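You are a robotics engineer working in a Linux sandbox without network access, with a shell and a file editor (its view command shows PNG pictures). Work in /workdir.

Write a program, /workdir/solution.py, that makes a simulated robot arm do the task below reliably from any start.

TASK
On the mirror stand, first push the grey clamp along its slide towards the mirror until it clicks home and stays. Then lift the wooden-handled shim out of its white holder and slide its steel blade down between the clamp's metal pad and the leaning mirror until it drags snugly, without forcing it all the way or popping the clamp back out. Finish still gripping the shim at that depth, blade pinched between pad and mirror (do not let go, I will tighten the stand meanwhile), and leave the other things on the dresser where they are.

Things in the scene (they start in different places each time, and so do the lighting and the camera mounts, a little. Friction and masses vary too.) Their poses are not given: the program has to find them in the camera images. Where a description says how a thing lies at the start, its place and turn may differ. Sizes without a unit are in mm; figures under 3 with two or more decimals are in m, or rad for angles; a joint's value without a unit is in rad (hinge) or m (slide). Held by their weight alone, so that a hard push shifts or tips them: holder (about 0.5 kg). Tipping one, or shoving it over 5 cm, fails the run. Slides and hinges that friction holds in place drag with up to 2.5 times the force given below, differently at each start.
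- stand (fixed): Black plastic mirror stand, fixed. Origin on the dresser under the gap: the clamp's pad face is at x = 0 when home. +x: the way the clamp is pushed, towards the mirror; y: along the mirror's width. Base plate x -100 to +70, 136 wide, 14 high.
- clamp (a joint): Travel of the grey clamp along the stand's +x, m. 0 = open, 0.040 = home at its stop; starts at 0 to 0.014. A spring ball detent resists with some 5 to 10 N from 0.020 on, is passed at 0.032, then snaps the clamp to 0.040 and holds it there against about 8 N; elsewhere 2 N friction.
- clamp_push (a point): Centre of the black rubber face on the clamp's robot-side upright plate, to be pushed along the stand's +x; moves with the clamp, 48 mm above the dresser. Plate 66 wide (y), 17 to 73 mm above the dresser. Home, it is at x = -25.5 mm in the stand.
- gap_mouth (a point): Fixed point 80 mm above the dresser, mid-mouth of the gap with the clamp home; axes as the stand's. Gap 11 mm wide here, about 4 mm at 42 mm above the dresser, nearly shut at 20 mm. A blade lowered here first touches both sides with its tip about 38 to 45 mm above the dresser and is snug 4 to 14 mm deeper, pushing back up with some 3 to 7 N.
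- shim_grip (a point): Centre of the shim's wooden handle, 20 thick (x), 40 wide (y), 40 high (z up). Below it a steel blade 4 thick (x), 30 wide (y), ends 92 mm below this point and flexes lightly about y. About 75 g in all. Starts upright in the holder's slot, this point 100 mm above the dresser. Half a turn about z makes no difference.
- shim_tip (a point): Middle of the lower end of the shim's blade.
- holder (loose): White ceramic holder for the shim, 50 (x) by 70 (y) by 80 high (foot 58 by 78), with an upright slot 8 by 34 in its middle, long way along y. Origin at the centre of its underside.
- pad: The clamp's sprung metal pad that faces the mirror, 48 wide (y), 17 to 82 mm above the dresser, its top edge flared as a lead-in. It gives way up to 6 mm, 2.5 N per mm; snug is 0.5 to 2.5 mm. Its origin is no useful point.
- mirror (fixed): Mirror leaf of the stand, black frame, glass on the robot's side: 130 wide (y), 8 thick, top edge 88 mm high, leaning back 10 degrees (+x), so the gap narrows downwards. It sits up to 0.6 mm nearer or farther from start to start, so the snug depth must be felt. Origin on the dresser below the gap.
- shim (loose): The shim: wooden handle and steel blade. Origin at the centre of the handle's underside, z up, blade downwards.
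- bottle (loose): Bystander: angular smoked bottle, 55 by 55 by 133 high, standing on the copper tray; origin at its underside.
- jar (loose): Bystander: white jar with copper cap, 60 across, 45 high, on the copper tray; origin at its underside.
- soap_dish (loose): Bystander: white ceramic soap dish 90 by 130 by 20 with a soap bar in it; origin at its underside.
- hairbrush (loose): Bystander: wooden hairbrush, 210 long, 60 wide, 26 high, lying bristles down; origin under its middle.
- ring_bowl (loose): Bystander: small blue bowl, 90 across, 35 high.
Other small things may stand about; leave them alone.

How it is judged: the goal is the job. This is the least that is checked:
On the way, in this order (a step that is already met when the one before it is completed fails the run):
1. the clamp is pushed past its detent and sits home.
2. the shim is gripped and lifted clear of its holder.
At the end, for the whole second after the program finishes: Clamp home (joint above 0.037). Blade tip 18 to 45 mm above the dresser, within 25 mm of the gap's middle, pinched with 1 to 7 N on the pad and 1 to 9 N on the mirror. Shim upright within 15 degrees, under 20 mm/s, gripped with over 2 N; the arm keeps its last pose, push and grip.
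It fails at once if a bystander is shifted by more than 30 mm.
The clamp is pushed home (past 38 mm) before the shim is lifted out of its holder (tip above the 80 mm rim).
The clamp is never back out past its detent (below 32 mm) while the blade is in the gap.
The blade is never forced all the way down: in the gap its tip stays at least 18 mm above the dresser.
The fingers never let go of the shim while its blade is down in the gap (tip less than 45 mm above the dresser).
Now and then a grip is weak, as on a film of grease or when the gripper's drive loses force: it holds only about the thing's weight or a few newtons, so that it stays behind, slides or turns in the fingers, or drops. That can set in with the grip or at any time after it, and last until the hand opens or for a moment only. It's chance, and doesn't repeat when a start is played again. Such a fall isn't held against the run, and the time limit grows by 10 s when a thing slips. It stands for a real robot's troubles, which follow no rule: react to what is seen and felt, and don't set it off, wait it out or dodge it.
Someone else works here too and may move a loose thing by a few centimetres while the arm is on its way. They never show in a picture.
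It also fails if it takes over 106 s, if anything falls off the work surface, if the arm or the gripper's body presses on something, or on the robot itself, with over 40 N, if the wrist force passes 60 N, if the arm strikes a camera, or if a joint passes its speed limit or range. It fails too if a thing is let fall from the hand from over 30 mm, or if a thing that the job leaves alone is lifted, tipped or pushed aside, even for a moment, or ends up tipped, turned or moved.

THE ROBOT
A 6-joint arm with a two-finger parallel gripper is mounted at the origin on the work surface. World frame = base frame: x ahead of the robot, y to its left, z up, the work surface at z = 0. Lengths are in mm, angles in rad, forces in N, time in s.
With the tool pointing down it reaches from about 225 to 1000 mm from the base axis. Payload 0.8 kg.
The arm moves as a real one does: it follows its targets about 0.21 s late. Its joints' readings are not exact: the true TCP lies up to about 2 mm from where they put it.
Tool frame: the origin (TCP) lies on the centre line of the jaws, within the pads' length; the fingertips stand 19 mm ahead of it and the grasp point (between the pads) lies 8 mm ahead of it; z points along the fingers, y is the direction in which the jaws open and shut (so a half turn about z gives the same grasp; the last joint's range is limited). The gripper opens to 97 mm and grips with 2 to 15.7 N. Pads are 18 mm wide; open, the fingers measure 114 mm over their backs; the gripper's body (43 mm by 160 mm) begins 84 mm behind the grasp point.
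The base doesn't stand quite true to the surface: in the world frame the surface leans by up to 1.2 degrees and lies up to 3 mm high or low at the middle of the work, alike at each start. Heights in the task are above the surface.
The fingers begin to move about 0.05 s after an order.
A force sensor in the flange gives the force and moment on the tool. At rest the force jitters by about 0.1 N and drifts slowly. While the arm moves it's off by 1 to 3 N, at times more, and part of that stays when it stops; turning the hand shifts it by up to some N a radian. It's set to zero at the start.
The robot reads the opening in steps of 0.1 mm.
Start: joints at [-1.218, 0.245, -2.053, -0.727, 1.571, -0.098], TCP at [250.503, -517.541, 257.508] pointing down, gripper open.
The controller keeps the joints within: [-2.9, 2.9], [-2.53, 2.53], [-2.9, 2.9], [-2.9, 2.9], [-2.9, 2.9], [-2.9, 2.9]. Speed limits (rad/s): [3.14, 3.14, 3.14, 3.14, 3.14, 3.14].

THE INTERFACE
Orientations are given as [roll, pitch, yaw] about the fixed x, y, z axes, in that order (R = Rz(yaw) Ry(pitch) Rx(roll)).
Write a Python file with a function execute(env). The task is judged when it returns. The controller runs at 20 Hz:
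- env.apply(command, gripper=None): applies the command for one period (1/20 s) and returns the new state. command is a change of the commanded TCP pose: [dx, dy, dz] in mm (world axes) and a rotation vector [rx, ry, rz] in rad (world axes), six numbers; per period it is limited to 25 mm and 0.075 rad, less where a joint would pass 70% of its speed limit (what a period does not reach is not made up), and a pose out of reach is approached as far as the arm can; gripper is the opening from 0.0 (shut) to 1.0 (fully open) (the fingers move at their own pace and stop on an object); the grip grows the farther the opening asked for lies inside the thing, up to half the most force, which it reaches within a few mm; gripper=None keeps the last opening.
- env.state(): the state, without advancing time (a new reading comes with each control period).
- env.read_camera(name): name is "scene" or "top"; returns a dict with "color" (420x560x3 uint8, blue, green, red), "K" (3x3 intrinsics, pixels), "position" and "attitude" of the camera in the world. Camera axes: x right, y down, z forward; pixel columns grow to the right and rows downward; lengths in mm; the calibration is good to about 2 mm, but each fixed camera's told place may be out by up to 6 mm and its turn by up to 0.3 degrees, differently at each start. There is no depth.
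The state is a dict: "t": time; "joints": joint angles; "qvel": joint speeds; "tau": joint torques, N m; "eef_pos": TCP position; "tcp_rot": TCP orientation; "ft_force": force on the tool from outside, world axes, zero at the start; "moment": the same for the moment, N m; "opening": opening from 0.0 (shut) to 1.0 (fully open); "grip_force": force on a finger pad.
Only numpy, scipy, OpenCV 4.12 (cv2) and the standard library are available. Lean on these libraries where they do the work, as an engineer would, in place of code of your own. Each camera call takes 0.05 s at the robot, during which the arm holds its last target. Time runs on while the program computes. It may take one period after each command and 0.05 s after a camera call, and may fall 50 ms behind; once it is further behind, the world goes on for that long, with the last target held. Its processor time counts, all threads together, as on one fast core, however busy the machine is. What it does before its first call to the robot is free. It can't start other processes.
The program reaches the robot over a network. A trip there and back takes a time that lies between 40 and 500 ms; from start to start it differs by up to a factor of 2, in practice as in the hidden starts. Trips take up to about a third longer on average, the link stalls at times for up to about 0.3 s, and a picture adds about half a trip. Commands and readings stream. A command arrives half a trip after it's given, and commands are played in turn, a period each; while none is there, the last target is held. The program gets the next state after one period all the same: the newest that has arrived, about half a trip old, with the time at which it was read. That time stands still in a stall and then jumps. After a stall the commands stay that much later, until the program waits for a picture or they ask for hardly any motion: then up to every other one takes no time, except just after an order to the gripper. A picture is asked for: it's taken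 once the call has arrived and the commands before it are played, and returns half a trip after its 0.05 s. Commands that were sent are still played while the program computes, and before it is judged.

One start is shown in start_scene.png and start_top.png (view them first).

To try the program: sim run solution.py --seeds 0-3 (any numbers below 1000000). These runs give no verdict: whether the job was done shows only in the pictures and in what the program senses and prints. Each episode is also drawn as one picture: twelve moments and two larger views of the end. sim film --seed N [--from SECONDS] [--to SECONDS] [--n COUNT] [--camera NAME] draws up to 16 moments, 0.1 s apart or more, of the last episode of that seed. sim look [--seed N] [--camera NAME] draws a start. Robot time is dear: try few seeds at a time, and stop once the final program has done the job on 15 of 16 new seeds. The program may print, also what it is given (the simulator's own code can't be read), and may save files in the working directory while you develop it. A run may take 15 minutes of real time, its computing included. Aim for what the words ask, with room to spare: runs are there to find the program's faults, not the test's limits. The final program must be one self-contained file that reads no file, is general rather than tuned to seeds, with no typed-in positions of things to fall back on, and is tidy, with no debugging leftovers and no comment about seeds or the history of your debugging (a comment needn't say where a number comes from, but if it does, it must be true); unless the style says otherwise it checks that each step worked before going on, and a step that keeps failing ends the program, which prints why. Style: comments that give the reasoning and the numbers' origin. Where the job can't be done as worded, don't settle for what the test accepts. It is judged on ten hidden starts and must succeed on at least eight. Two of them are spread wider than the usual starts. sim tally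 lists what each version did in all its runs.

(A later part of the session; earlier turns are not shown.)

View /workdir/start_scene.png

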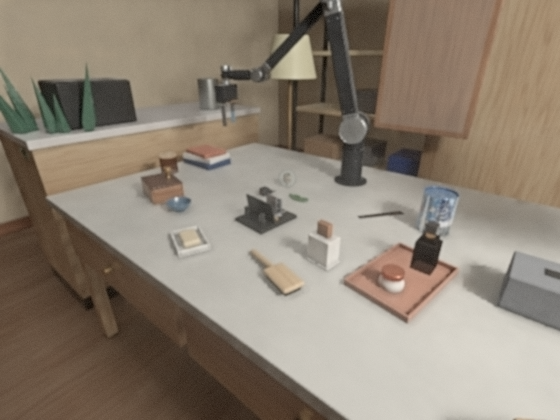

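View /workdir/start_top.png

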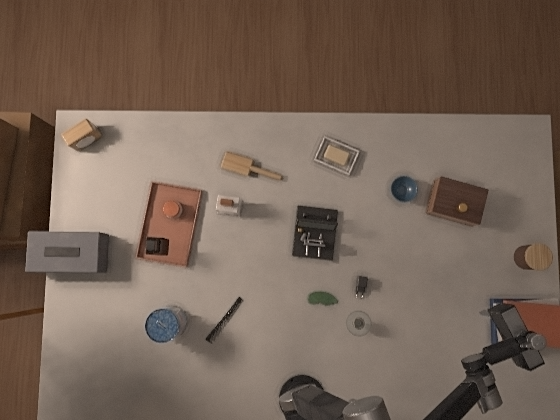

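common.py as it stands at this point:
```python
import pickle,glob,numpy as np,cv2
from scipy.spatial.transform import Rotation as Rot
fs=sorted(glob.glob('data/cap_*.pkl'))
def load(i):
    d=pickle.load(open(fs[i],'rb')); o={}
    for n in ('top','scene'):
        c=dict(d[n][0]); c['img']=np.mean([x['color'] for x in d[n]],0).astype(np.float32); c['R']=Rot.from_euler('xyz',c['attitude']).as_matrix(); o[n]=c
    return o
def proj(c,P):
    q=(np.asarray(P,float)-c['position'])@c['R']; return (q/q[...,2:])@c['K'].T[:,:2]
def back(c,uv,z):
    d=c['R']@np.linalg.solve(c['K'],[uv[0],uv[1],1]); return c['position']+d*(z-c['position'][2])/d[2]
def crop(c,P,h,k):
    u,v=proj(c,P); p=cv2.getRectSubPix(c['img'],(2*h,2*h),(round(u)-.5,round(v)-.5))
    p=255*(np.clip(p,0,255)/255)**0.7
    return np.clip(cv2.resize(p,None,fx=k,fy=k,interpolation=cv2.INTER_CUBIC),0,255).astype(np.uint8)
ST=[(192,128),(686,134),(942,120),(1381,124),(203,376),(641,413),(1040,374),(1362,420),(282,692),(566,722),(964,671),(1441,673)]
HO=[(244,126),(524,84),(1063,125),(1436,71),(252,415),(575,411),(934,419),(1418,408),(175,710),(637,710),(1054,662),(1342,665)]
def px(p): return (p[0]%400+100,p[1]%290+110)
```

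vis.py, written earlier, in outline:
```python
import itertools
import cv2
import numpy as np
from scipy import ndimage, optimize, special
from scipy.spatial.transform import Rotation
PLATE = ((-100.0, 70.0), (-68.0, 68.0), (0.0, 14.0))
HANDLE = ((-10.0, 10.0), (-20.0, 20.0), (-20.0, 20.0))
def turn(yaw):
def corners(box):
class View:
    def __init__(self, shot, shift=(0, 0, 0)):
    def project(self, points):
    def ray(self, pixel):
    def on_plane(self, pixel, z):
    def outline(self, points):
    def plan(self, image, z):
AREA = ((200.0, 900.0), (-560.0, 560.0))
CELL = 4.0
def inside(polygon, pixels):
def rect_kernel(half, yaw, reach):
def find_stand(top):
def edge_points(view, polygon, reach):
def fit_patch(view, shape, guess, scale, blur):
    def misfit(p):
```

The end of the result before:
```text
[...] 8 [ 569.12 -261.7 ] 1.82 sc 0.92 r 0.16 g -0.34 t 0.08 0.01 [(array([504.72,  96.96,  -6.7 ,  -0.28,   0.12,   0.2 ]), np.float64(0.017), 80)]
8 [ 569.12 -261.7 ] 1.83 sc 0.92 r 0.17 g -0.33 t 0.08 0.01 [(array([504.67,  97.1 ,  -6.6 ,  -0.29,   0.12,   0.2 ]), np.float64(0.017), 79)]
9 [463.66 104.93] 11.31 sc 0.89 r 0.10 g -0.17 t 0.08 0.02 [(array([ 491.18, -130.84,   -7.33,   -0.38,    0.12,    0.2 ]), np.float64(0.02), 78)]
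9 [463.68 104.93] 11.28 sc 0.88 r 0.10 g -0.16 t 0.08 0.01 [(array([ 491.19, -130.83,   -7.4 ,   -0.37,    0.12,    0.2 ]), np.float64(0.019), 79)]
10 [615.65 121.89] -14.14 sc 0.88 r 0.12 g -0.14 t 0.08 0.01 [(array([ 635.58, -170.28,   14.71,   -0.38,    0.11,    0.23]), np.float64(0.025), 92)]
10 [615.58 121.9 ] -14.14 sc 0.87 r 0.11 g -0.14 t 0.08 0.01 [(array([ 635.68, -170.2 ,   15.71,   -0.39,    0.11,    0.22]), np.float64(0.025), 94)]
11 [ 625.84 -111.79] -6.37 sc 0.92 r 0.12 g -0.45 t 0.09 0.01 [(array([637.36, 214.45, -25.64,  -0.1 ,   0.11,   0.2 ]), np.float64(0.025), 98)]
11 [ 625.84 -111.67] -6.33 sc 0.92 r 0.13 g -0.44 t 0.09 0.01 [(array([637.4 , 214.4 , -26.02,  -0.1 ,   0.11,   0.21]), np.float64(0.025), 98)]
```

```bash
cd /workdir; cat > t2.py <<'E'
from common import *
import vis
ims=[]
for i in range(len(fs)):
    d=pickle.load(open(fs[i],'rb'));o=load(i)
    top=vis.View(d['top'][0]);p=vis.find_stand(top)[0]
    x,y=np.meshgrid(np.arange(80,-110,-.5),np.arange(80,-80,-.5),indexing='ij')
    P=np.stack([x,y,0*x+20],-1)@vis.turn(p[2]).T+[p[0],p[1],0]
    im=cv2.remap(o['top']['img'],top.project(P).astype(np.float32),None,cv2.INTER_CUBIC)
    ims.append(np.clip(255*(np.clip(im,0,255)/200)**.8,0,255).astype(np.uint8))
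cv2.imwrite('pics/z.png',np.vstack([np.hstack(ims[i:i+4]) for i in (0,4,8)]))
E
python3 t2.py
cat > p1.py <<'E'
import numpy as np, pickle, time, sys
sys.path.insert(0,'/workdir')
exec(open('/workdir/vis.py').read())
np.set_printoptions(precision=2,suppress=True,linewidth=200)
def execute(env):
    log=[];pics=[]
    s=env.state(); cmd=s['eef_pos'].copy(); R=[Rotation.from_euler('xyz',s['tcp_rot'])]
    def step(d,r=(0,0,0),g=None):
        s=env.apply([*d,*r],g); cmd[:]+=d; R[0]=Rotation.from_rotvec(r)*R[0]
        log.append([s['t'],*cmd,*s['eef_pos'],*s['ft_force'],s['opening'],s['grip_force'],*s['tcp_rot'],*s['moment']]); return s
    def move(p,Rt=None,T=2,g=None):
        n=int(T*20); u=np.linspace(0,1,n+1); u=np.diff(u**3*(10-15*u+6*u*u))
        d=np.array(p)-cmd; r=(Rt*R[0].inv()).as_rotvec() if Rt else np.zeros(3)
        for k in u: step(d*k,r*k,g)
    def wait(T,g=None):
        for i in range(int(T*20)): s=step(np.zeros(3),g=g)
        return s
    def pic(): pics.append((env.read_camera('top'),env.read_camera('scene'),env.state()))
    top=View(env.read_camera('top')); p=find_stand(top)[0]; print(p)
    S=lambda *q: turn(p[2])@q+[p[0],p[1],0]
    Rd=Rotation.from_euler('xyz',[np.pi,0,p[2]-np.pi/2])
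    move(S(-95,0,200),Rd,3); wait(1); pic(); wait(1.5,0); pic()
    move(S(-88,48,60),T=1.5); s=wait(1); pic(); f0=s['ft_force']
    while cmd[2]>15:
        s=step(np.array([0,0,-.3]))
        if s['ft_force'][2]-f0[2]>5: break
    wait(1)
    move(cmd+[0,0,40],T=1); move(S(-95,0,62),T=1); s=wait(1); f0=s['ft_force']
    ex=turn(p[2])[:,0]
    for i in range(300):
        s=step(ex*.3)
        if -(s['ft_force']-f0)@ex>22: break
    wait(1); pic(); move(cmd-ex*10,T=1); wait(1); move(cmd+[0,0,100],T=1); wait(1); pic()
    pickle.dump((np.array(log),pics,p),open('/workdir/data/p1.pkl','wb'))
E
sim run p1.py --seeds 0 --film; python3 -c "import matplotlib"
```

View /workdir/pics/z.png

```text
seed 0: ran (40.66 s)
  peaks (forces smoothed over 0.04 s; joint_speed as a share of its limit): {'wrist_N': 53.93, 'joint_speed': 0.43}
  printed:
    [514.17  27.76  -0.34]
seed 0 drawn, picture: /workdir/pics/film_13_0.png
1 run
Traceback (most recent call last):
  File "<string>", line 1, in <module>
    import matplotlib
ModuleNotFoundError: No module named 'matplotlib'
```

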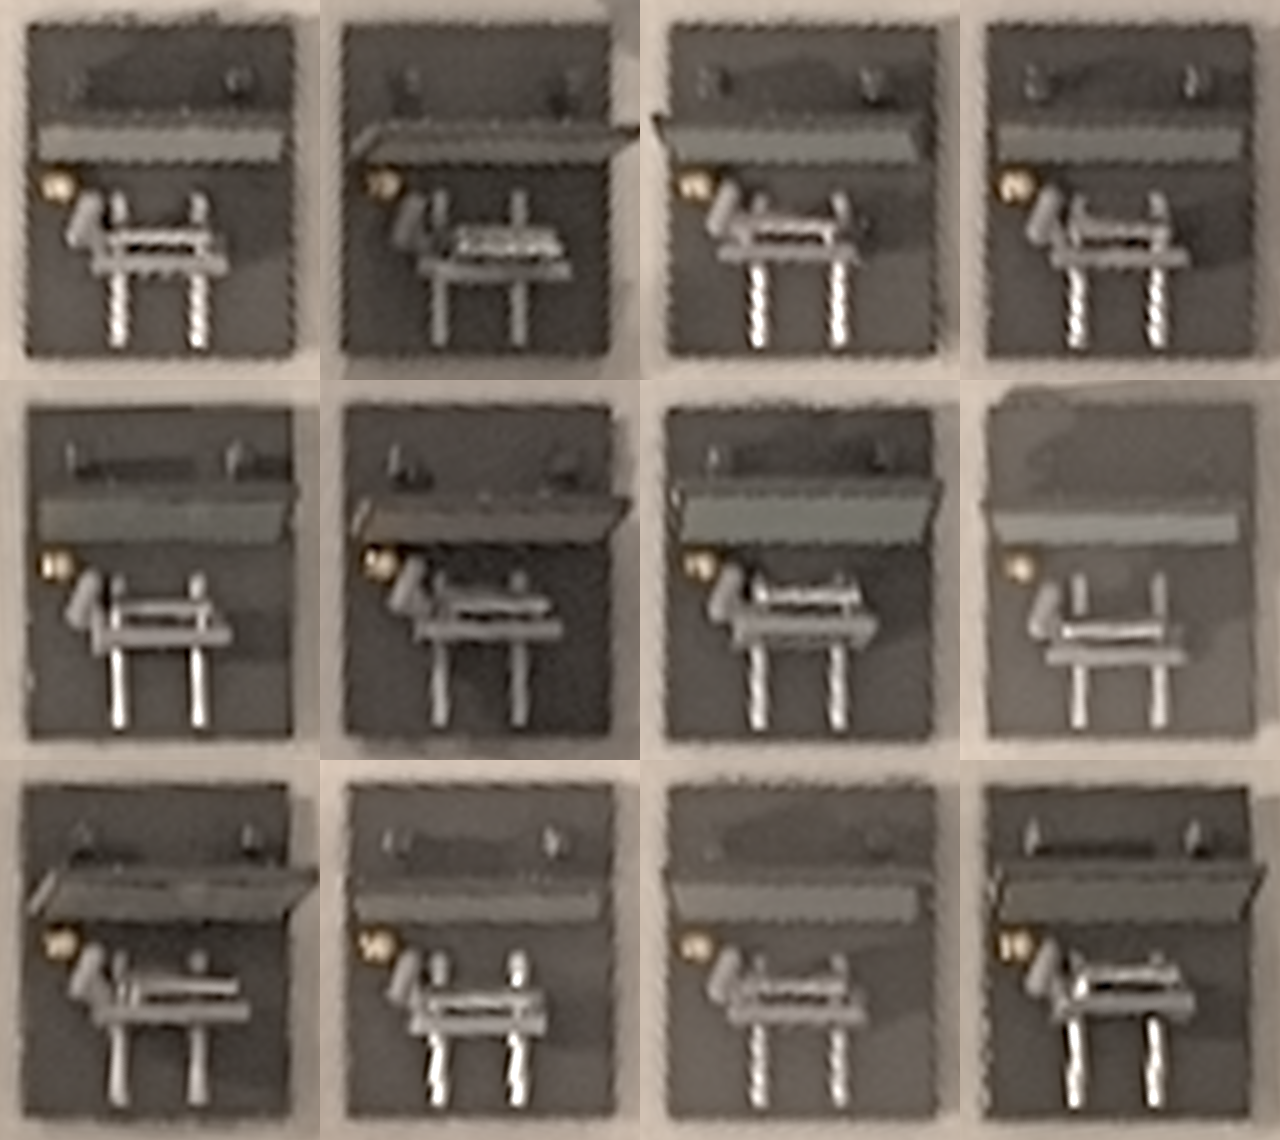

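```bash
cd /workdir; cat > plot.py <<'E'
import numpy as np,cv2
def plot(panels,fn,W=1400,H=260):
    out=[]
    for title,x,ys in panels:
        im=np.full((H,W,3),255,np.uint8); ys=[np.asarray(y) for y in ys]; xs=x if isinstance(x,list) else [x]*len(ys)
        lo=min(y.min() for y in ys);hi=max(y.max() for y in ys)+1e-6;x0=min(a.min() for a in xs);x1=max(a.max() for a in xs)+1e-6
        X=lambda v:60+(v-x0)/(x1-x0)*(W-70);Y=lambda v:H-20-(v-lo)/(hi-lo)*(H-40)
        def ticks(a,b,n):
            s=10**np.floor(np.log10((b-a)/n)); s*=[k for k in (1,2,5,10) if s*k>=(b-a)/n][0]; return np.arange(np.ceil(a/s)*s,b,s)
        for v in ticks(x0,x1,25): cv2.line(im,(int(X(v)),0),(int(X(v)),H-15),(225,)*3);cv2.putText(im,'%g'%round(v,3),(int(X(v))-8,H-3),0,.4,(0,0,0))
        for v in ticks(lo,hi,10): cv2.line(im,(55,int(Y(v))),(W,int(Y(v))),(225,)*3);cv2.putText(im,'%g'%round(v,3),(2,int(Y(v))+4),0,.4,(0,0,0))
        for a,y,c in zip(xs,ys,[(0,0,220),(0,150,0),(220,0,0),(0,0,0),(200,0,200),(0,160,200),(200,160,0),(120,120,120)]*3): cv2.polylines(im,[np.c_[X(a),Y(y)].round().astype(np.int32)],False,c,1,cv2.LINE_AA)
        cv2.putText(im,title,(70,14),0,.5,(0,0,0));out.append(im)
    cv2.imwrite(fn,np.vstack(out))
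E
cat > t3.py <<'E'
from common import *
from plot import plot
import vis
L,pics,p=pickle.load(open('data/p1.pkl','rb'))
T=vis.turn(p[2]);o=[p[0],p[1],0]
c=(L[:,1:4]-o)@T;e=(L[:,4:7]-o)@T;f=L[:,7:10]@T;t=L[:,0]
m=t>5
plot([('x',t[m],[c[m,0],e[m,0]]),('cmd-eef',t[m],list(np.clip(c-e,-6,6)[m].T)),('f',t,list(np.clip(f,-25,25).T)),('f',t,list(np.clip(f,-4,4).T)),('open',t,[L[:,10]*97,L[:,11]])],'pics/z.png')
np.set_printoptions(precision=2,suppress=True,linewidth=200)
for i in np.r_[np.argmax(f[:,2])-25:np.argmax(f[:,2])+3, np.argmin(f[:,0])-30:np.argmin(f[:,0])+3]: print(round(t[i],2),c[i],e[i],f[i])
ims=[]
for a,b,s in pics:
    r=[]
    for sh,h in ((a,60),(b,60)):
        v=vis.View(sh);u=v.project(s['eef_pos']+[0,0,30]);im=cv2.getRectSubPix(sh['color'],(2*h,2*h),tuple(u));r.append(cv2.resize(im,None,fx=3,fy=3,interpolation=2))
    ims.append(np.vstack(r))
cv2.imwrite('pics/z2.png',np.hstack(ims))
E
python3 t3.py
```

View /workdir/pics/z.png

View /workdir/pics/z2.png

View /workdir/pics/film_13_0.png

```text
16.85 [-88.   48.   27.3] [-87.45  47.77  31.58] [-15.75 -11.95  39.08]
16.88 [-88.   48.   27.3] [-87.46  47.76  31.58] [-15.91 -12.45  41.03]
16.93 [-88.   48.   27.3] [-87.47  47.76  31.56] [-16.58 -12.93  43.2 ]
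16.98 [-88.   48.   27.3] [-87.48  47.75  31.56] [-17.02 -12.99  44.63]
17.05 [-88.   48.   27.3] [-87.47  47.75  31.56] [-17.44 -13.45  45.38]
17.1 [-88.   48.   27.3] [-87.48  47.75  31.56] [-17.6  -13.14  45.83]
17.15 [-88.   48.   27.3] [-87.48  47.75  31.55] [-17.94 -13.73  45.89]
17.19 [-88.   48.   27.3] [-87.48  47.75  31.55] [-17.78 -13.47  46.21]
17.26 [-88.   48.   27.3] [-87.48  47.75  31.56] [-17.83 -13.38  46.3 ]
17.31 [-88.   48.   27.3] [-87.49  47.75  31.55] [-18.03 -13.56  46.11]
17.36 [-88.   48.   27.3] [-87.48  47.75  31.55] [-17.99 -13.67  46.23]
17.4 [-88.   48.   27.3] [-87.48  47.75  31.55] [-18.11 -13.67  46.41]
17.45 [-88.   48.   27.3] [-87.49  47.75  31.55] [-17.99 -13.5   46.43]
17.5 [-88.   48.   27.3] [-87.49  47.75  31.55] [-18.03 -13.7   46.29]
17.55 [-88.    48.    27.35] [-87.49  47.74  31.55] [-17.78 -13.46  46.15]
17.61 [-88.    48.    27.64] [-87.48  47.75  31.55] [-18.19 -13.36  46.33]
17.64 [-88.    48.    28.36] [-87.48  47.75  31.55] [-17.81 -13.63  46.29]
17.69 [-88.    48.    29.62] [-87.48  47.75  31.55] [-17.83 -13.51  46.05]
17.73 [-88.    48.    31.44] [-87.48  47.75  31.55] [-17.93 -13.48  46.01]
17.78 [-88.    48.    33.82] [-87.49  47.75  31.55] [-17.88 -13.61  46.21]
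17.83 [-88.    48.    36.71] [-87.49  47.75  31.55] [-18.13 -13.52  46.05]
17.88 [-88.  48.  40.] [-87.49  47.75  31.55] [-17.92 -13.58  46.1 ]
17.92 [-88.    48.    43.57] [-87.48  47.75  31.55] [-18.01 -13.49  46.17]
18.01 [-88.   48.   47.3] [-87.49  47.74  31.55] [-17.9  -13.62  46.4 ]
18.06 [-88.    48.    51.03] [-87.48  47.75  31.55] [-17.82 -13.61  45.98]
18.1 [-88.   48.   54.6] [-87.49  47.75  31.55] [-17.6  -13.55  47.37]
18.13 [-88.    48.    57.89] [-87.48  47.75  31.56] [-14.31 -11.6   44.01]
18.21 [-88.    48.    60.78] [-87.52  47.73  31.74] [ 5.13 -1.79  6.77]
32.85 [-23.9  -0.   62. ] [-35.36  -0.09  60.35] [-24.69  -4.46  25.47]
32.9 [-23.9  -0.   62. ] [-35.35  -0.07  60.3 ] [-24.9   -4.05  25.16]
32.96 [-23.9  -0.   62. ] [-35.35  -0.07  60.25] [-24.9   -4.19  25.  ]
33.01 [-23.9  -0.   62. ] [-35.34  -0.06  60.22] [-26.78  -4.13  27.14]
33.02 [-23.9  -0.   62. ] [-35.34  -0.06  60.22] [-26.66  -3.72  27.4 ]
33.08 [-23.9  -0.   62. ] [-35.34  -0.06  60.21] [-26.93  -3.68  28.16]
33.16 [-23.9  -0.   62. ] [-35.33  -0.06  60.21] [-27.44  -3.58  28.71]
33.17 [-23.9  -0.   62. ] [-35.33  -0.06  60.21] [-27.4   -3.81  28.88]
33.2 [-23.9  -0.   62. ] [-35.34  -0.06  60.2 ] [-27.63  -4.    29.04]
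33.31 [-23.9  -0.   62. ] [-35.33  -0.06  60.2 ] [-27.73  -3.75  29.18]
33.34 [-23.9  -0.   62. ] [-35.33  -0.06  60.2 ] [-27.73  -3.86  29.35]
34.33 [-23.91  -0.    62.  ] [-35.33  -0.06  60.2 ] [-27.84  -3.77  29.27]
34.36 [-23.99  -0.    62.  ] [-35.33  -0.06  60.2 ] [-27.76  -3.71  29.47]
34.39 [-24.17  -0.    62.  ] [-35.33  -0.06  60.2 ] [-27.95  -3.89  29.52]
34.39 [-24.48  -0.    62.  ] [-35.33  -0.06  60.2 ] [-27.95  -3.89  29.52]
34.39 [-24.94  -0.    62.  ] [-35.33  -0.06  60.2 ] [-27.95  -3.89  29.52]
34.57 [-25.53  -0.    62.  ] [-35.33  -0.06  60.2 ] [-27.83  -4.01  29.51]
34.62 [-26.25  -0.    62.  ] [-35.33  -0.06  60.2 ] [-27.83  -3.8   29.31]
34.65 [-27.07  -0.    62.  ] [-35.33  -0.06  60.2 ] [-27.78  -4.    29.54]
34.7 [-27.97  -0.    62.  ] [-35.33  -0.06  60.19] [-27.79  -3.8   29.42]
34.78 [-28.9  -0.   62. ] [-35.34  -0.06  60.2 ] [-27.62  -3.74  29.59]
34.83 [-29.83  -0.    62.  ] [-35.33  -0.06  60.2 ] [-27.74  -3.85  29.59]
34.88 [-30.73  -0.    62.  ] [-35.34  -0.06  60.2 ] [-27.96  -3.83  29.38]
34.92 [-31.55  -0.    62.  ] [-35.33  -0.06  60.2 ] [-27.48  -3.82  29.47]
34.98 [-32.27  -0.    62.  ] [-35.34  -0.06  60.19] [-27.81  -3.82  29.43]
35.03 [-32.86  -0.    62.  ] [-35.33  -0.06  60.2 ] [-27.98  -3.88  29.35]
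35.06 [-33.32  -0.    62.  ] [-35.33  -0.06  60.2 ] [-27.81  -3.97  29.52]
35.11 [-33.63  -0.    62.  ] [-35.33  -0.06  60.19] [-27.69  -3.72  29.23]
35.18 [-33.81  -0.    62.  ] [-35.33  -0.06  60.2 ] [-28.    -3.79  29.35]
35.21 [-33.89  -0.    62.  ] [-35.31  -0.05  60.21] [-28.45  -4.    28.61]
35.26 [-33.9  -0.   62. ] [-35.3   -0.05  60.24] [-29.01  -4.66  27.55]
35.31 [-33.9  -0.   62. ] [-35.31  -0.07  60.29] [-25.18  -3.27  22.14]
35.37 [-33.9  -0.   62. ] [-35.33  -0.1   60.36] [-20.15  -1.98  16.  ]
```

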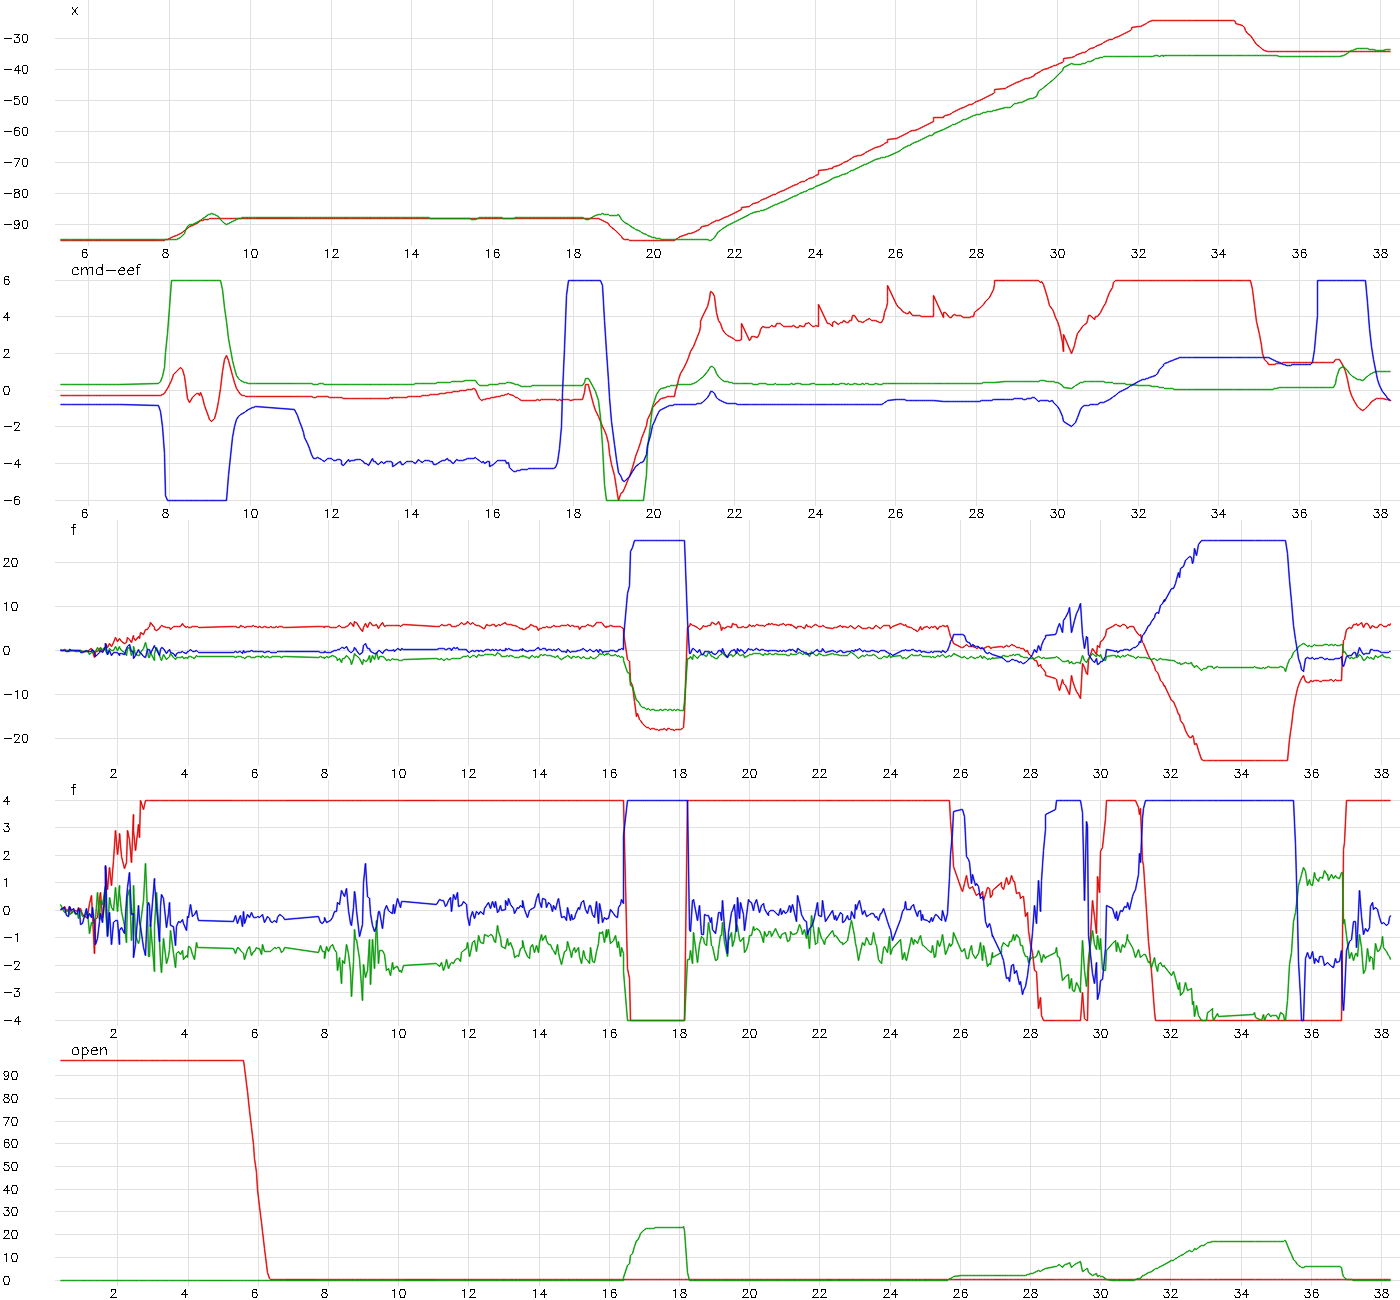

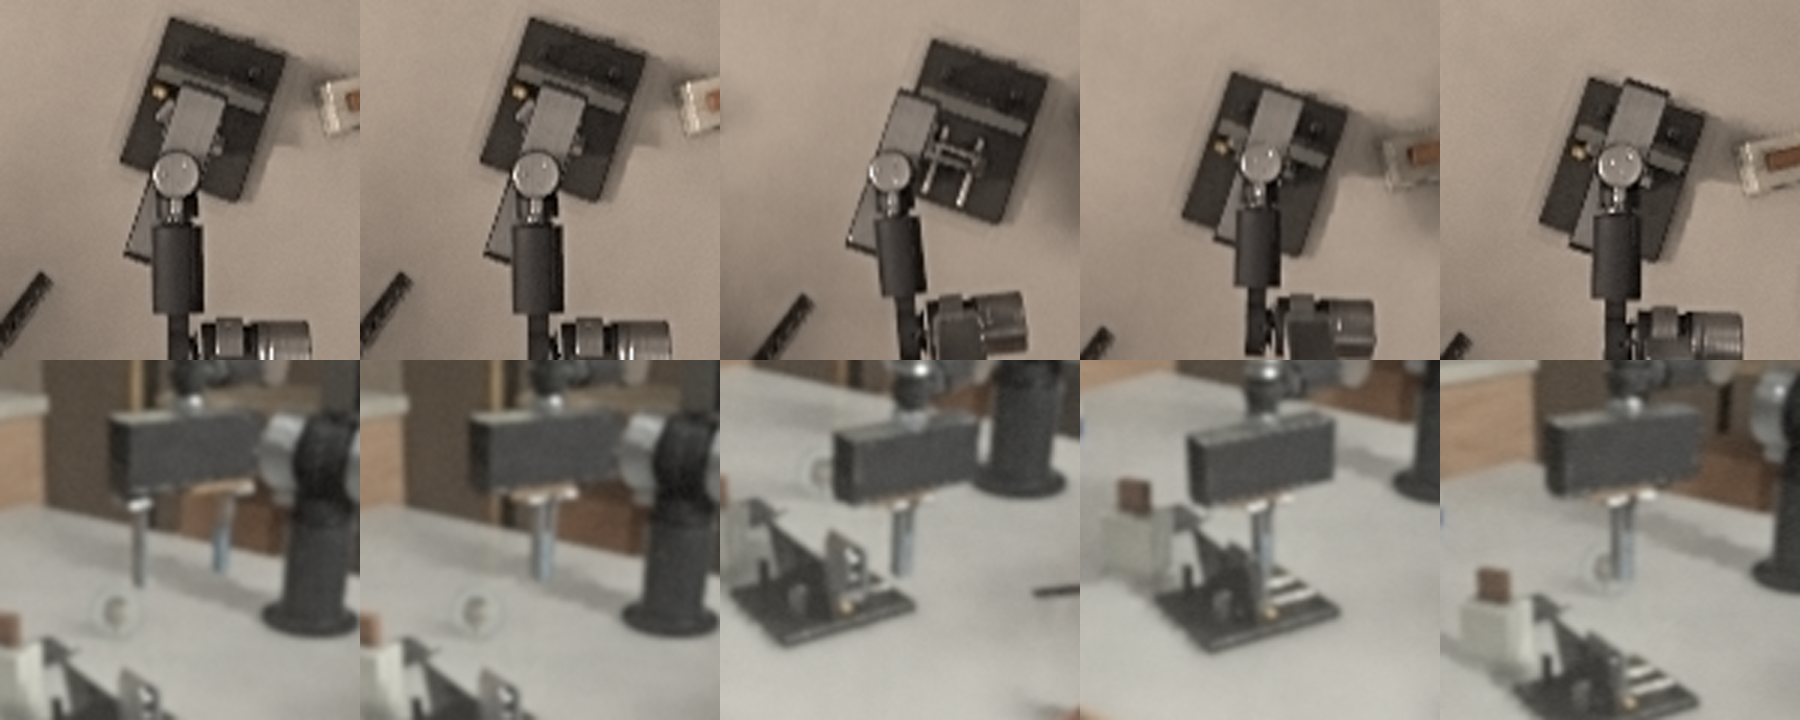

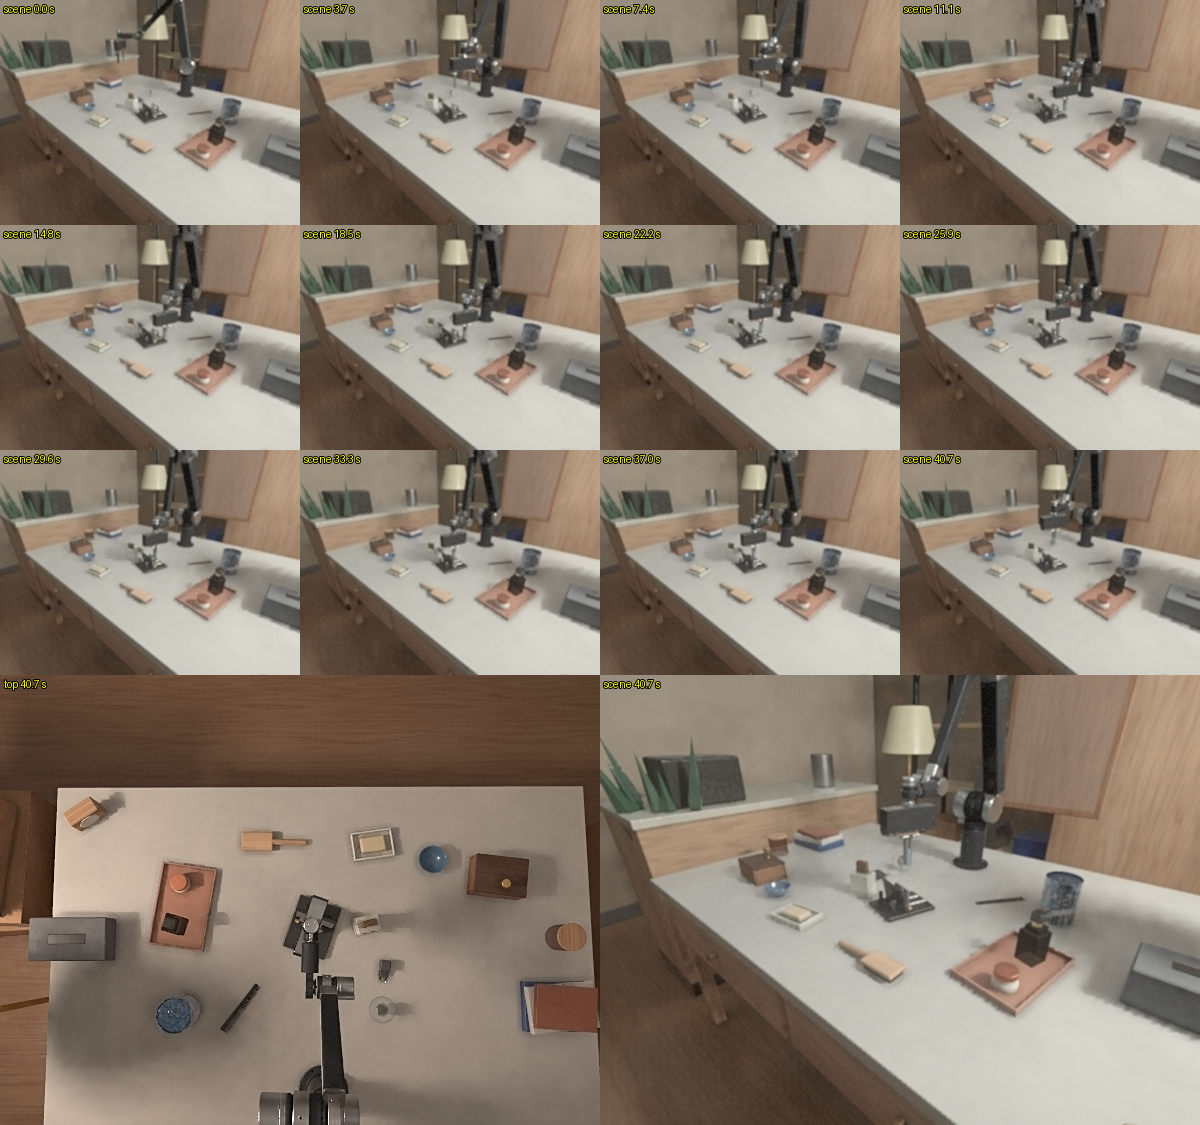

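```bash
cd /workdir; python3 -c "
from common import *
import vis
np.set_printoptions(precision=2,suppress=True,linewidth=200)
L,pics,p=pickle.load(open('data/p1.pkl','rb'))
T=vis.turn(p[2]);o=[p[0],p[1],0]
c=(L[:,1:4]-o)@T;e=(L[:,4:7]-o)@T;f=L[:,7:10]@T;t=L[:,0]
for i in np.nonzero((t>25.4)&(t<32.2))[0][::2]: print(round(t[i],2),c[i,0].round(1),e[i],f[i]-[5.4,-1.3,0],L[i,12:15]*57.3)
"
cat > p2.py <<'E'
exec(open('/workdir/vis.py').read())
np.set_printoptions(precision=2,suppress=True,linewidth=200)
def execute(env):
    s0=env.state(); top=View(env.read_camera('top')); s=env.state(); print(s0['eef_pos'],s['eef_pos'],s['tcp_rot'].round(4).tolist())
    cmd=s['eef_pos'].copy(); R=[Rotation.from_euler('xyz',s['tcp_rot'])]
    def step(d,r=(0,0,0),g=None):
        s=env.apply([*d,*r],g); cmd[:]+=d; R[0]=Rotation.from_rotvec(r)*R[0]; return s
    def move(p,Rt=None,T=2,g=None):
        n=int(T*20); u=np.linspace(0,1,n+1); u=np.diff(u**3*(10-15*u+6*u*u))
        d=np.array(p)-cmd; r=(Rt*R[0].inv()).as_rotvec() if Rt else np.zeros(3)
        for k in u: step(d*k,r*k,g)
    def wait(T,g=None):
        for i in range(int(T*20)): s=step(np.zeros(3),g=g)
        return s
    g=top.plan(top.grey,0.);busy=(cv2.morphologyEx(cv2.blur(g,(2,2)),cv2.MORPH_GRADIENT,np.ones((3,3)))>14).astype(np.uint8)
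    free=np.argwhere(cv2.dilate(busy,np.ones((49,21)))==0)*CELL+[AREA[0][0],AREA[1][0]]
    free=free[(free[:,0]>380)&(free[:,0]<720)&(abs(free[:,1])<340)]
    Rd=Rotation.from_euler('xyz',[np.pi,0,-np.pi/2])
    for w in [(400,-300),(680,-250),(540,0),(700,50),(660,280),(400,280)]:
        q=free[np.linalg.norm(free-w,axis=1).argmin()]
        move([*q,200],Rd,2.2,0.); move([*q,31],T=1.5); s=wait(1); f0=s['ft_force']
        while cmd[2]>5:
            s=step(np.array([0,0,-.15]))
            if s['ft_force'][2]-f0[2]>3: break
        print(s['eef_pos']-[0,0,19],cmd,(s['tcp_rot']*57.3)); move([*q,200],T=1.5)
E
sim run p2.py --seeds 0-2
```

```text
25.44 -65.3 [-69.13  -0.35  62.77] [ 0.01  0.21 -0.36] [ 180.     -0.11 -109.54]
25.57 -64.7 [-68.39  -0.35  62.76] [ 0.16 -0.29 -0.4 ] [ 180.     -0.11 -109.54]
25.67 -64.1 [-68.05  -0.37  62.69] [-1.37  0.11  1.19] [ 179.97   -0.12 -109.54]
25.75 -63.5 [-68.02  -0.39  62.59] [-3.05  0.11  2.83] [ 179.93   -0.12 -109.53]
25.78 -62.9 [-68.01  -0.39  62.55] [-3.81  0.51  3.59] [ 179.91   -0.12 -109.52]
25.78 -62.3 [-68.01  -0.39  62.55] [-3.81  0.51  3.59] [ 179.91   -0.12 -109.52]
26.06 -61.7 [-66.22  -0.39  62.51] [-4.7  -0.2   3.66] [ 179.91   -0.12 -109.53]
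26.16 -61.1 [-65.42  -0.38  62.51] [-4.11 -0.44  1.97] [ 179.92   -0.12 -109.53]
26.26 -60.5 [-64.69  -0.39  62.52] [-4.58 -0.19  1.74] [ 179.93   -0.11 -109.54]
26.33 -59.9 [-64.19  -0.39  62.52] [-4.53 -0.26  1.31] [ 179.93   -0.11 -109.54]
26.46 -59.3 [-63.38  -0.38  62.53] [-4.84 -0.38  0.99] [ 179.94   -0.11 -109.54]
26.56 -58.7 [-62.77  -0.38  62.54] [-4.87  0.13  0.44] [ 179.94   -0.11 -109.54]
26.66 -58.1 [-62.14  -0.38  62.55] [-5.03  0.02  0.35] [ 179.94   -0.11 -109.54]
26.76 -57.5 [-61.53  -0.38  62.56] [-4.55 -0.73 -0.64] [ 179.94   -0.11 -109.54]
26.86 -56.9 [-60.93  -0.38  62.56] [-4.93 -0.66 -0.58] [ 179.95   -0.11 -109.55]
26.92 -56.3 [-60.57  -0.38  62.56] [-4.68 -0.43 -0.91] [ 179.95   -0.11 -109.54]
26.92 -55.7 [-60.57  -0.38  62.56] [-4.68 -0.43 -0.91] [ 179.95   -0.11 -109.54]
27.16 -55.1 [-59.1   -0.38  62.58] [-4.38 -0.23 -1.59] [ 179.95   -0.11 -109.55]
27.22 -54.5 [-58.75  -0.38  62.58] [-4.63  0.15 -1.82] [ 179.95   -0.11 -109.55]
27.36 -53.9 [-57.89  -0.38  62.59] [-4.47 -0.   -2.43] [ 179.95   -0.11 -109.55]
27.43 -53.3 [-57.42  -0.37  62.6 ] [-4.13  0.16 -1.99] [ 179.95   -0.11 -109.55]
27.54 -52.7 [-56.77  -0.38  62.6 ] [-4.33  0.2  -2.28] [ 179.95   -0.11 -109.55]
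27.66 -52.1 [-56.06  -0.37  62.61] [-4.76  0.29 -2.68] [ 179.96   -0.11 -109.55]
27.76 -51.5 [-55.46  -0.37  62.61] [-4.89  0.01 -3.04] [ 179.96   -0.11 -109.55]
27.85 -50.9 [-54.92  -0.37  62.61] [-5.62 -0.39 -2.75] [ 179.96   -0.11 -109.55]
27.94 -50.3 [-54.53  -0.38  62.59] [-6.12 -0.58 -2.08] [ 179.95   -0.11 -109.54]
28.05 -49.7 [-54.15  -0.4   62.57] [-6.93 -0.42 -0.8 ] [ 179.93   -0.11 -109.54]
28.15 -49.1 [-53.8   -0.41  62.56] [-7.63 -0.37 -0.46] [ 179.91   -0.11 -109.53]
28.26 -48.5 [-53.46  -0.43  62.55] [-8.58 -0.36 -0.05] [ 179.89   -0.12 -109.52]
28.36 -47.9 [-53.16  -0.45  62.53] [-9.7  -0.29  2.18] [ 179.86   -0.12 -109.52]
28.42 -47.3 [-53.07  -0.45  62.51] [-11.03  -0.42   3.5 ] [ 179.85   -0.12 -109.51]
28.42 -46.7 [-53.07  -0.45  62.51] [-11.03  -0.42   3.5 ] [ 179.85   -0.12 -109.51]
28.42 -46.1 [-53.07  -0.45  62.51] [-11.03  -0.42   3.5 ] [ 179.85   -0.12 -109.51]
28.72 -45.5 [-52.05  -0.49  62.51] [-12.02  -0.04   4.04] [ 179.79   -0.13 -109.49]
28.82 -44.9 [-51.89  -0.5   62.47] [-14.52  -0.41   6.21] [ 179.76   -0.14 -109.47]
28.93 -44.3 [-50.88  -0.48  62.45] [-12.98  -1.2    6.87] [ 179.79   -0.14 -109.48]
29.06 -43.7 [-50.53  -0.5   62.43] [-14.84  -1.03   8.86] [ 179.78   -0.13 -109.48]
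29.15 -43.1 [-50.07  -0.49  62.47] [-11.07  -1.17   4.13] [ 179.78   -0.14 -109.47]
29.24 -42.5 [-49.29  -0.49  62.43] [-13.53  -1.63   6.83] [ 179.78   -0.14 -109.48]
29.36 -41.9 [-48.97  -0.5   62.4 ] [-15.31  -1.48   9.31] [ 179.76   -0.14 -109.47]
29.42 -41.3 [-48.88  -0.51  62.39] [-16.26  -1.47  10.71] [ 179.75   -0.14 -109.47]
29.52 -40.7 [-47.    -0.51  62.58] [-9.34 -0.88  0.35] [ 179.84   -0.17 -109.49]
29.6 -40.1 [-46.06  -0.54  62.53] [-10.83  -1.05   3.06] [ 179.87   -0.15 -109.51]
29.75 -39.5 [-44.59  -0.51  62.55] [-5.03  0.58 -2.3 ] [ 179.91   -0.14 -109.52]
29.87 -38.9 [-43.3   -0.5   62.56] [-6.25 -0.11 -1.87] [ 179.94   -0.14 -109.54]
29.95 -38.3 [-42.27  -0.46  62.77] [-4.75 -0.11 -2.93] [ 180.01   -0.14 -109.55]
30.04 -37.7 [-41.12  -0.41  63.04] [-3.13 -0.83 -2.49] [-179.94   -0.13 -109.56]
30.15 -37.1 [-39.25  -0.18  63.71] [-0.65 -0.17  0.2 ] [-179.76   -0.08 -109.57]
30.15 -36.5 [-39.25  -0.18  63.71] [-0.65 -0.17  0.2 ] [-179.76   -0.08 -109.57]
30.33 -35.9 [-37.92  -0.1   63.96] [0.03 0.08 0.09] [-179.74   -0.08 -109.57]
30.43 -35.3 [-38.04  -0.26  63.74] [ 0.6  -0.2  -0.02] [-179.82   -0.1  -109.56]
30.56 -34.7 [-38.04  -0.42  63.03] [ 0.16 -0.22 -0.  ] [-179.94   -0.14 -109.55]
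30.66 -34.1 [-37.7   -0.48  62.83] [ 0.48 -0.06  0.15] [-179.98   -0.16 -109.55]
30.74 -33.5 [-37.3   -0.49  62.79] [-0.36  0.42  0.25] [-179.99   -0.16 -109.54]
30.8 -32.9 [-37.    -0.49  62.79] [0.08 0.15 0.04] [-179.99   -0.16 -109.54]
30.92 -32.3 [-36.31  -0.51  62.79] [ 0.03 -0.16  0.62] [-180.     -0.16 -109.54]
31.05 -31.7 [-35.98  -0.51  62.68] [-1.67 -0.12  1.32] [ 179.98   -0.16 -109.54]
31.13 -31.1 [-35.7   -0.51  62.63] [-1.69 -0.4   1.76] [ 179.96   -0.15 -109.53]
31.22 -30.5 [-35.55  -0.44  62.54] [-3.77 -0.3   3.7 ] [ 179.91   -0.13 -109.53]
31.34 -29.9 [-35.52  -0.41  62.37] [-6.53 -0.6   5.75] [ 179.84   -0.12 -109.52]
31.42 -29.3 [-35.51  -0.4   62.25] [-7.63 -0.76  6.62] [ 179.8    -0.12 -109.51]
31.56 -28.7 [-35.48  -0.37  62.07] [-9.95 -0.68  8.49] [ 179.72   -0.11 -109.49]
31.64 -28.1 [-35.48  -0.36  61.95] [-10.94  -0.67   8.49] [ 179.67   -0.11 -109.48]
31.74 -27.5 [-35.47  -0.34  61.81] [-12.7   -0.74  10.59] [ 179.61   -0.1  -109.46]
31.82 -26.9 [-35.46  -0.33  61.71] [-13.24  -0.73  11.21] [ 179.57   -0.1  -109.45]
31.82 -26.3 [-35.46  -0.33  61.71] [-13.24  -0.73  11.21] [ 179.57   -0.1  -109.45]
32.06 -25.7 [-35.42  -0.29  61.48] [-16.97  -0.92  14.04] [ 179.44   -0.08 -109.43]
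32.15 -25.1 [-35.41  -0.27  61.39] [-18.61  -1.33  16.14] [ 179.38   -0.08 -109.41]
seed 0: ran (73.43 s)
  peaks (forces smoothed over 0.04 s; joint_speed as a share of its limit): {'wrist_N': 22.99, 'joint_speed': 0.25}
  printed:
    [ 250.34 -517.11  256.75] [ 250.34 -517.11  256.74] [-3.1414, 0.002, -1.12]
    [ 396.08 -300.58   -4.77] [ 396.  -300.    11.8] [-180.01   -0.13  -90.03]
    [ 564.13 -332.38   -5.16] [ 564.  -332.    10.9] [-180.01   -0.12  -90.01]
    [696.6  -27.98  -2.52] [696.  -28.   13.6] [-179.96   -0.12  -89.97]
    [700.51 -16.51  -2.43] [700.   -16.    13.75] [-179.96   -0.14  -90.  ]
    [631.98 255.94  -0.04] [632.  256.   16.3] [-179.99   -0.12  -89.97]
    [399.98 287.83   0.37] [400.   288.    16.75] [-180.     -0.11  -89.97]
seed 1: ran (72.7 s)
  peaks (forces smoothed over 0.04 s; joint_speed as a share of its limit): {'wrist_N': 33.0, 'joint_speed': 0.36}
  printed:
    [ 250.35 -517.11  256.74] [ 250.35 -517.1   256.74] [-3.1414, 0.002, -1.12]
    [ 436.14 -120.56   -3.18] [ 436.   -120.     13.15] [-180.     -0.12  -90.03]
    [ 612.18 -120.42   -3.29] [ 612. -120.   13.] [-180.01   -0.11  -90.01]
    [540.19  -0.05  -2.19] [540.    -0.    14.05] [-180.     -0.11  -89.97]
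    [680.45  47.58  -1.85] [680.   48.   14.2] [-179.98   -0.11  -90.01]
    [656.35 167.61  -0.8 ] [656.  168.   15.4] [-179.99   -0.1   -90.01]
    [420.15 167.58  -0.64] [420.  168.   15.7] [-180.01   -0.11  -90.01]
seed 2: ran (73.78 s)
  peaks (forces smoothed over 0.04 s; joint_speed as a share of its limit): {'wrist_N': 32.92, 'joint_speed': 0.25}
  printed:
    [ 250.35 -517.1   256.74] [ 250.34 -517.1   256.74] [-3.1414, 0.002, -1.12]
    [ 400.08 -300.57   -4.78] [ 400.   -300.     11.35] [-180.01   -0.13  -90.03]
    [ 556.34 -252.07   -4.43] [ 556.  -252.    11.5] [180.01  -0.13 -89.97]
    [ 540.14 -148.09   -3.49] [ 540.  -148.    12.4] [180.    -0.14 -89.97]
    [660.04 175.62  -0.73] [660.   176.    15.55] [180.01  -0.1  -90.01]
    [660.24 191.61  -0.61] [660.   192.    15.55] [-179.99   -0.11  -90.01]
    [607.89 191.55  -0.55] [608. 192.  16.] [179.99  -0.12 -90.  ]
seed 0 drawn, picture: /workdir/pics/film_16_0.png
seed 1 drawn, picture: /workdir/pics/film_16_1.png
seed 2 drawn, picture: /workdir/pics/film_16_2.png
3 run
```

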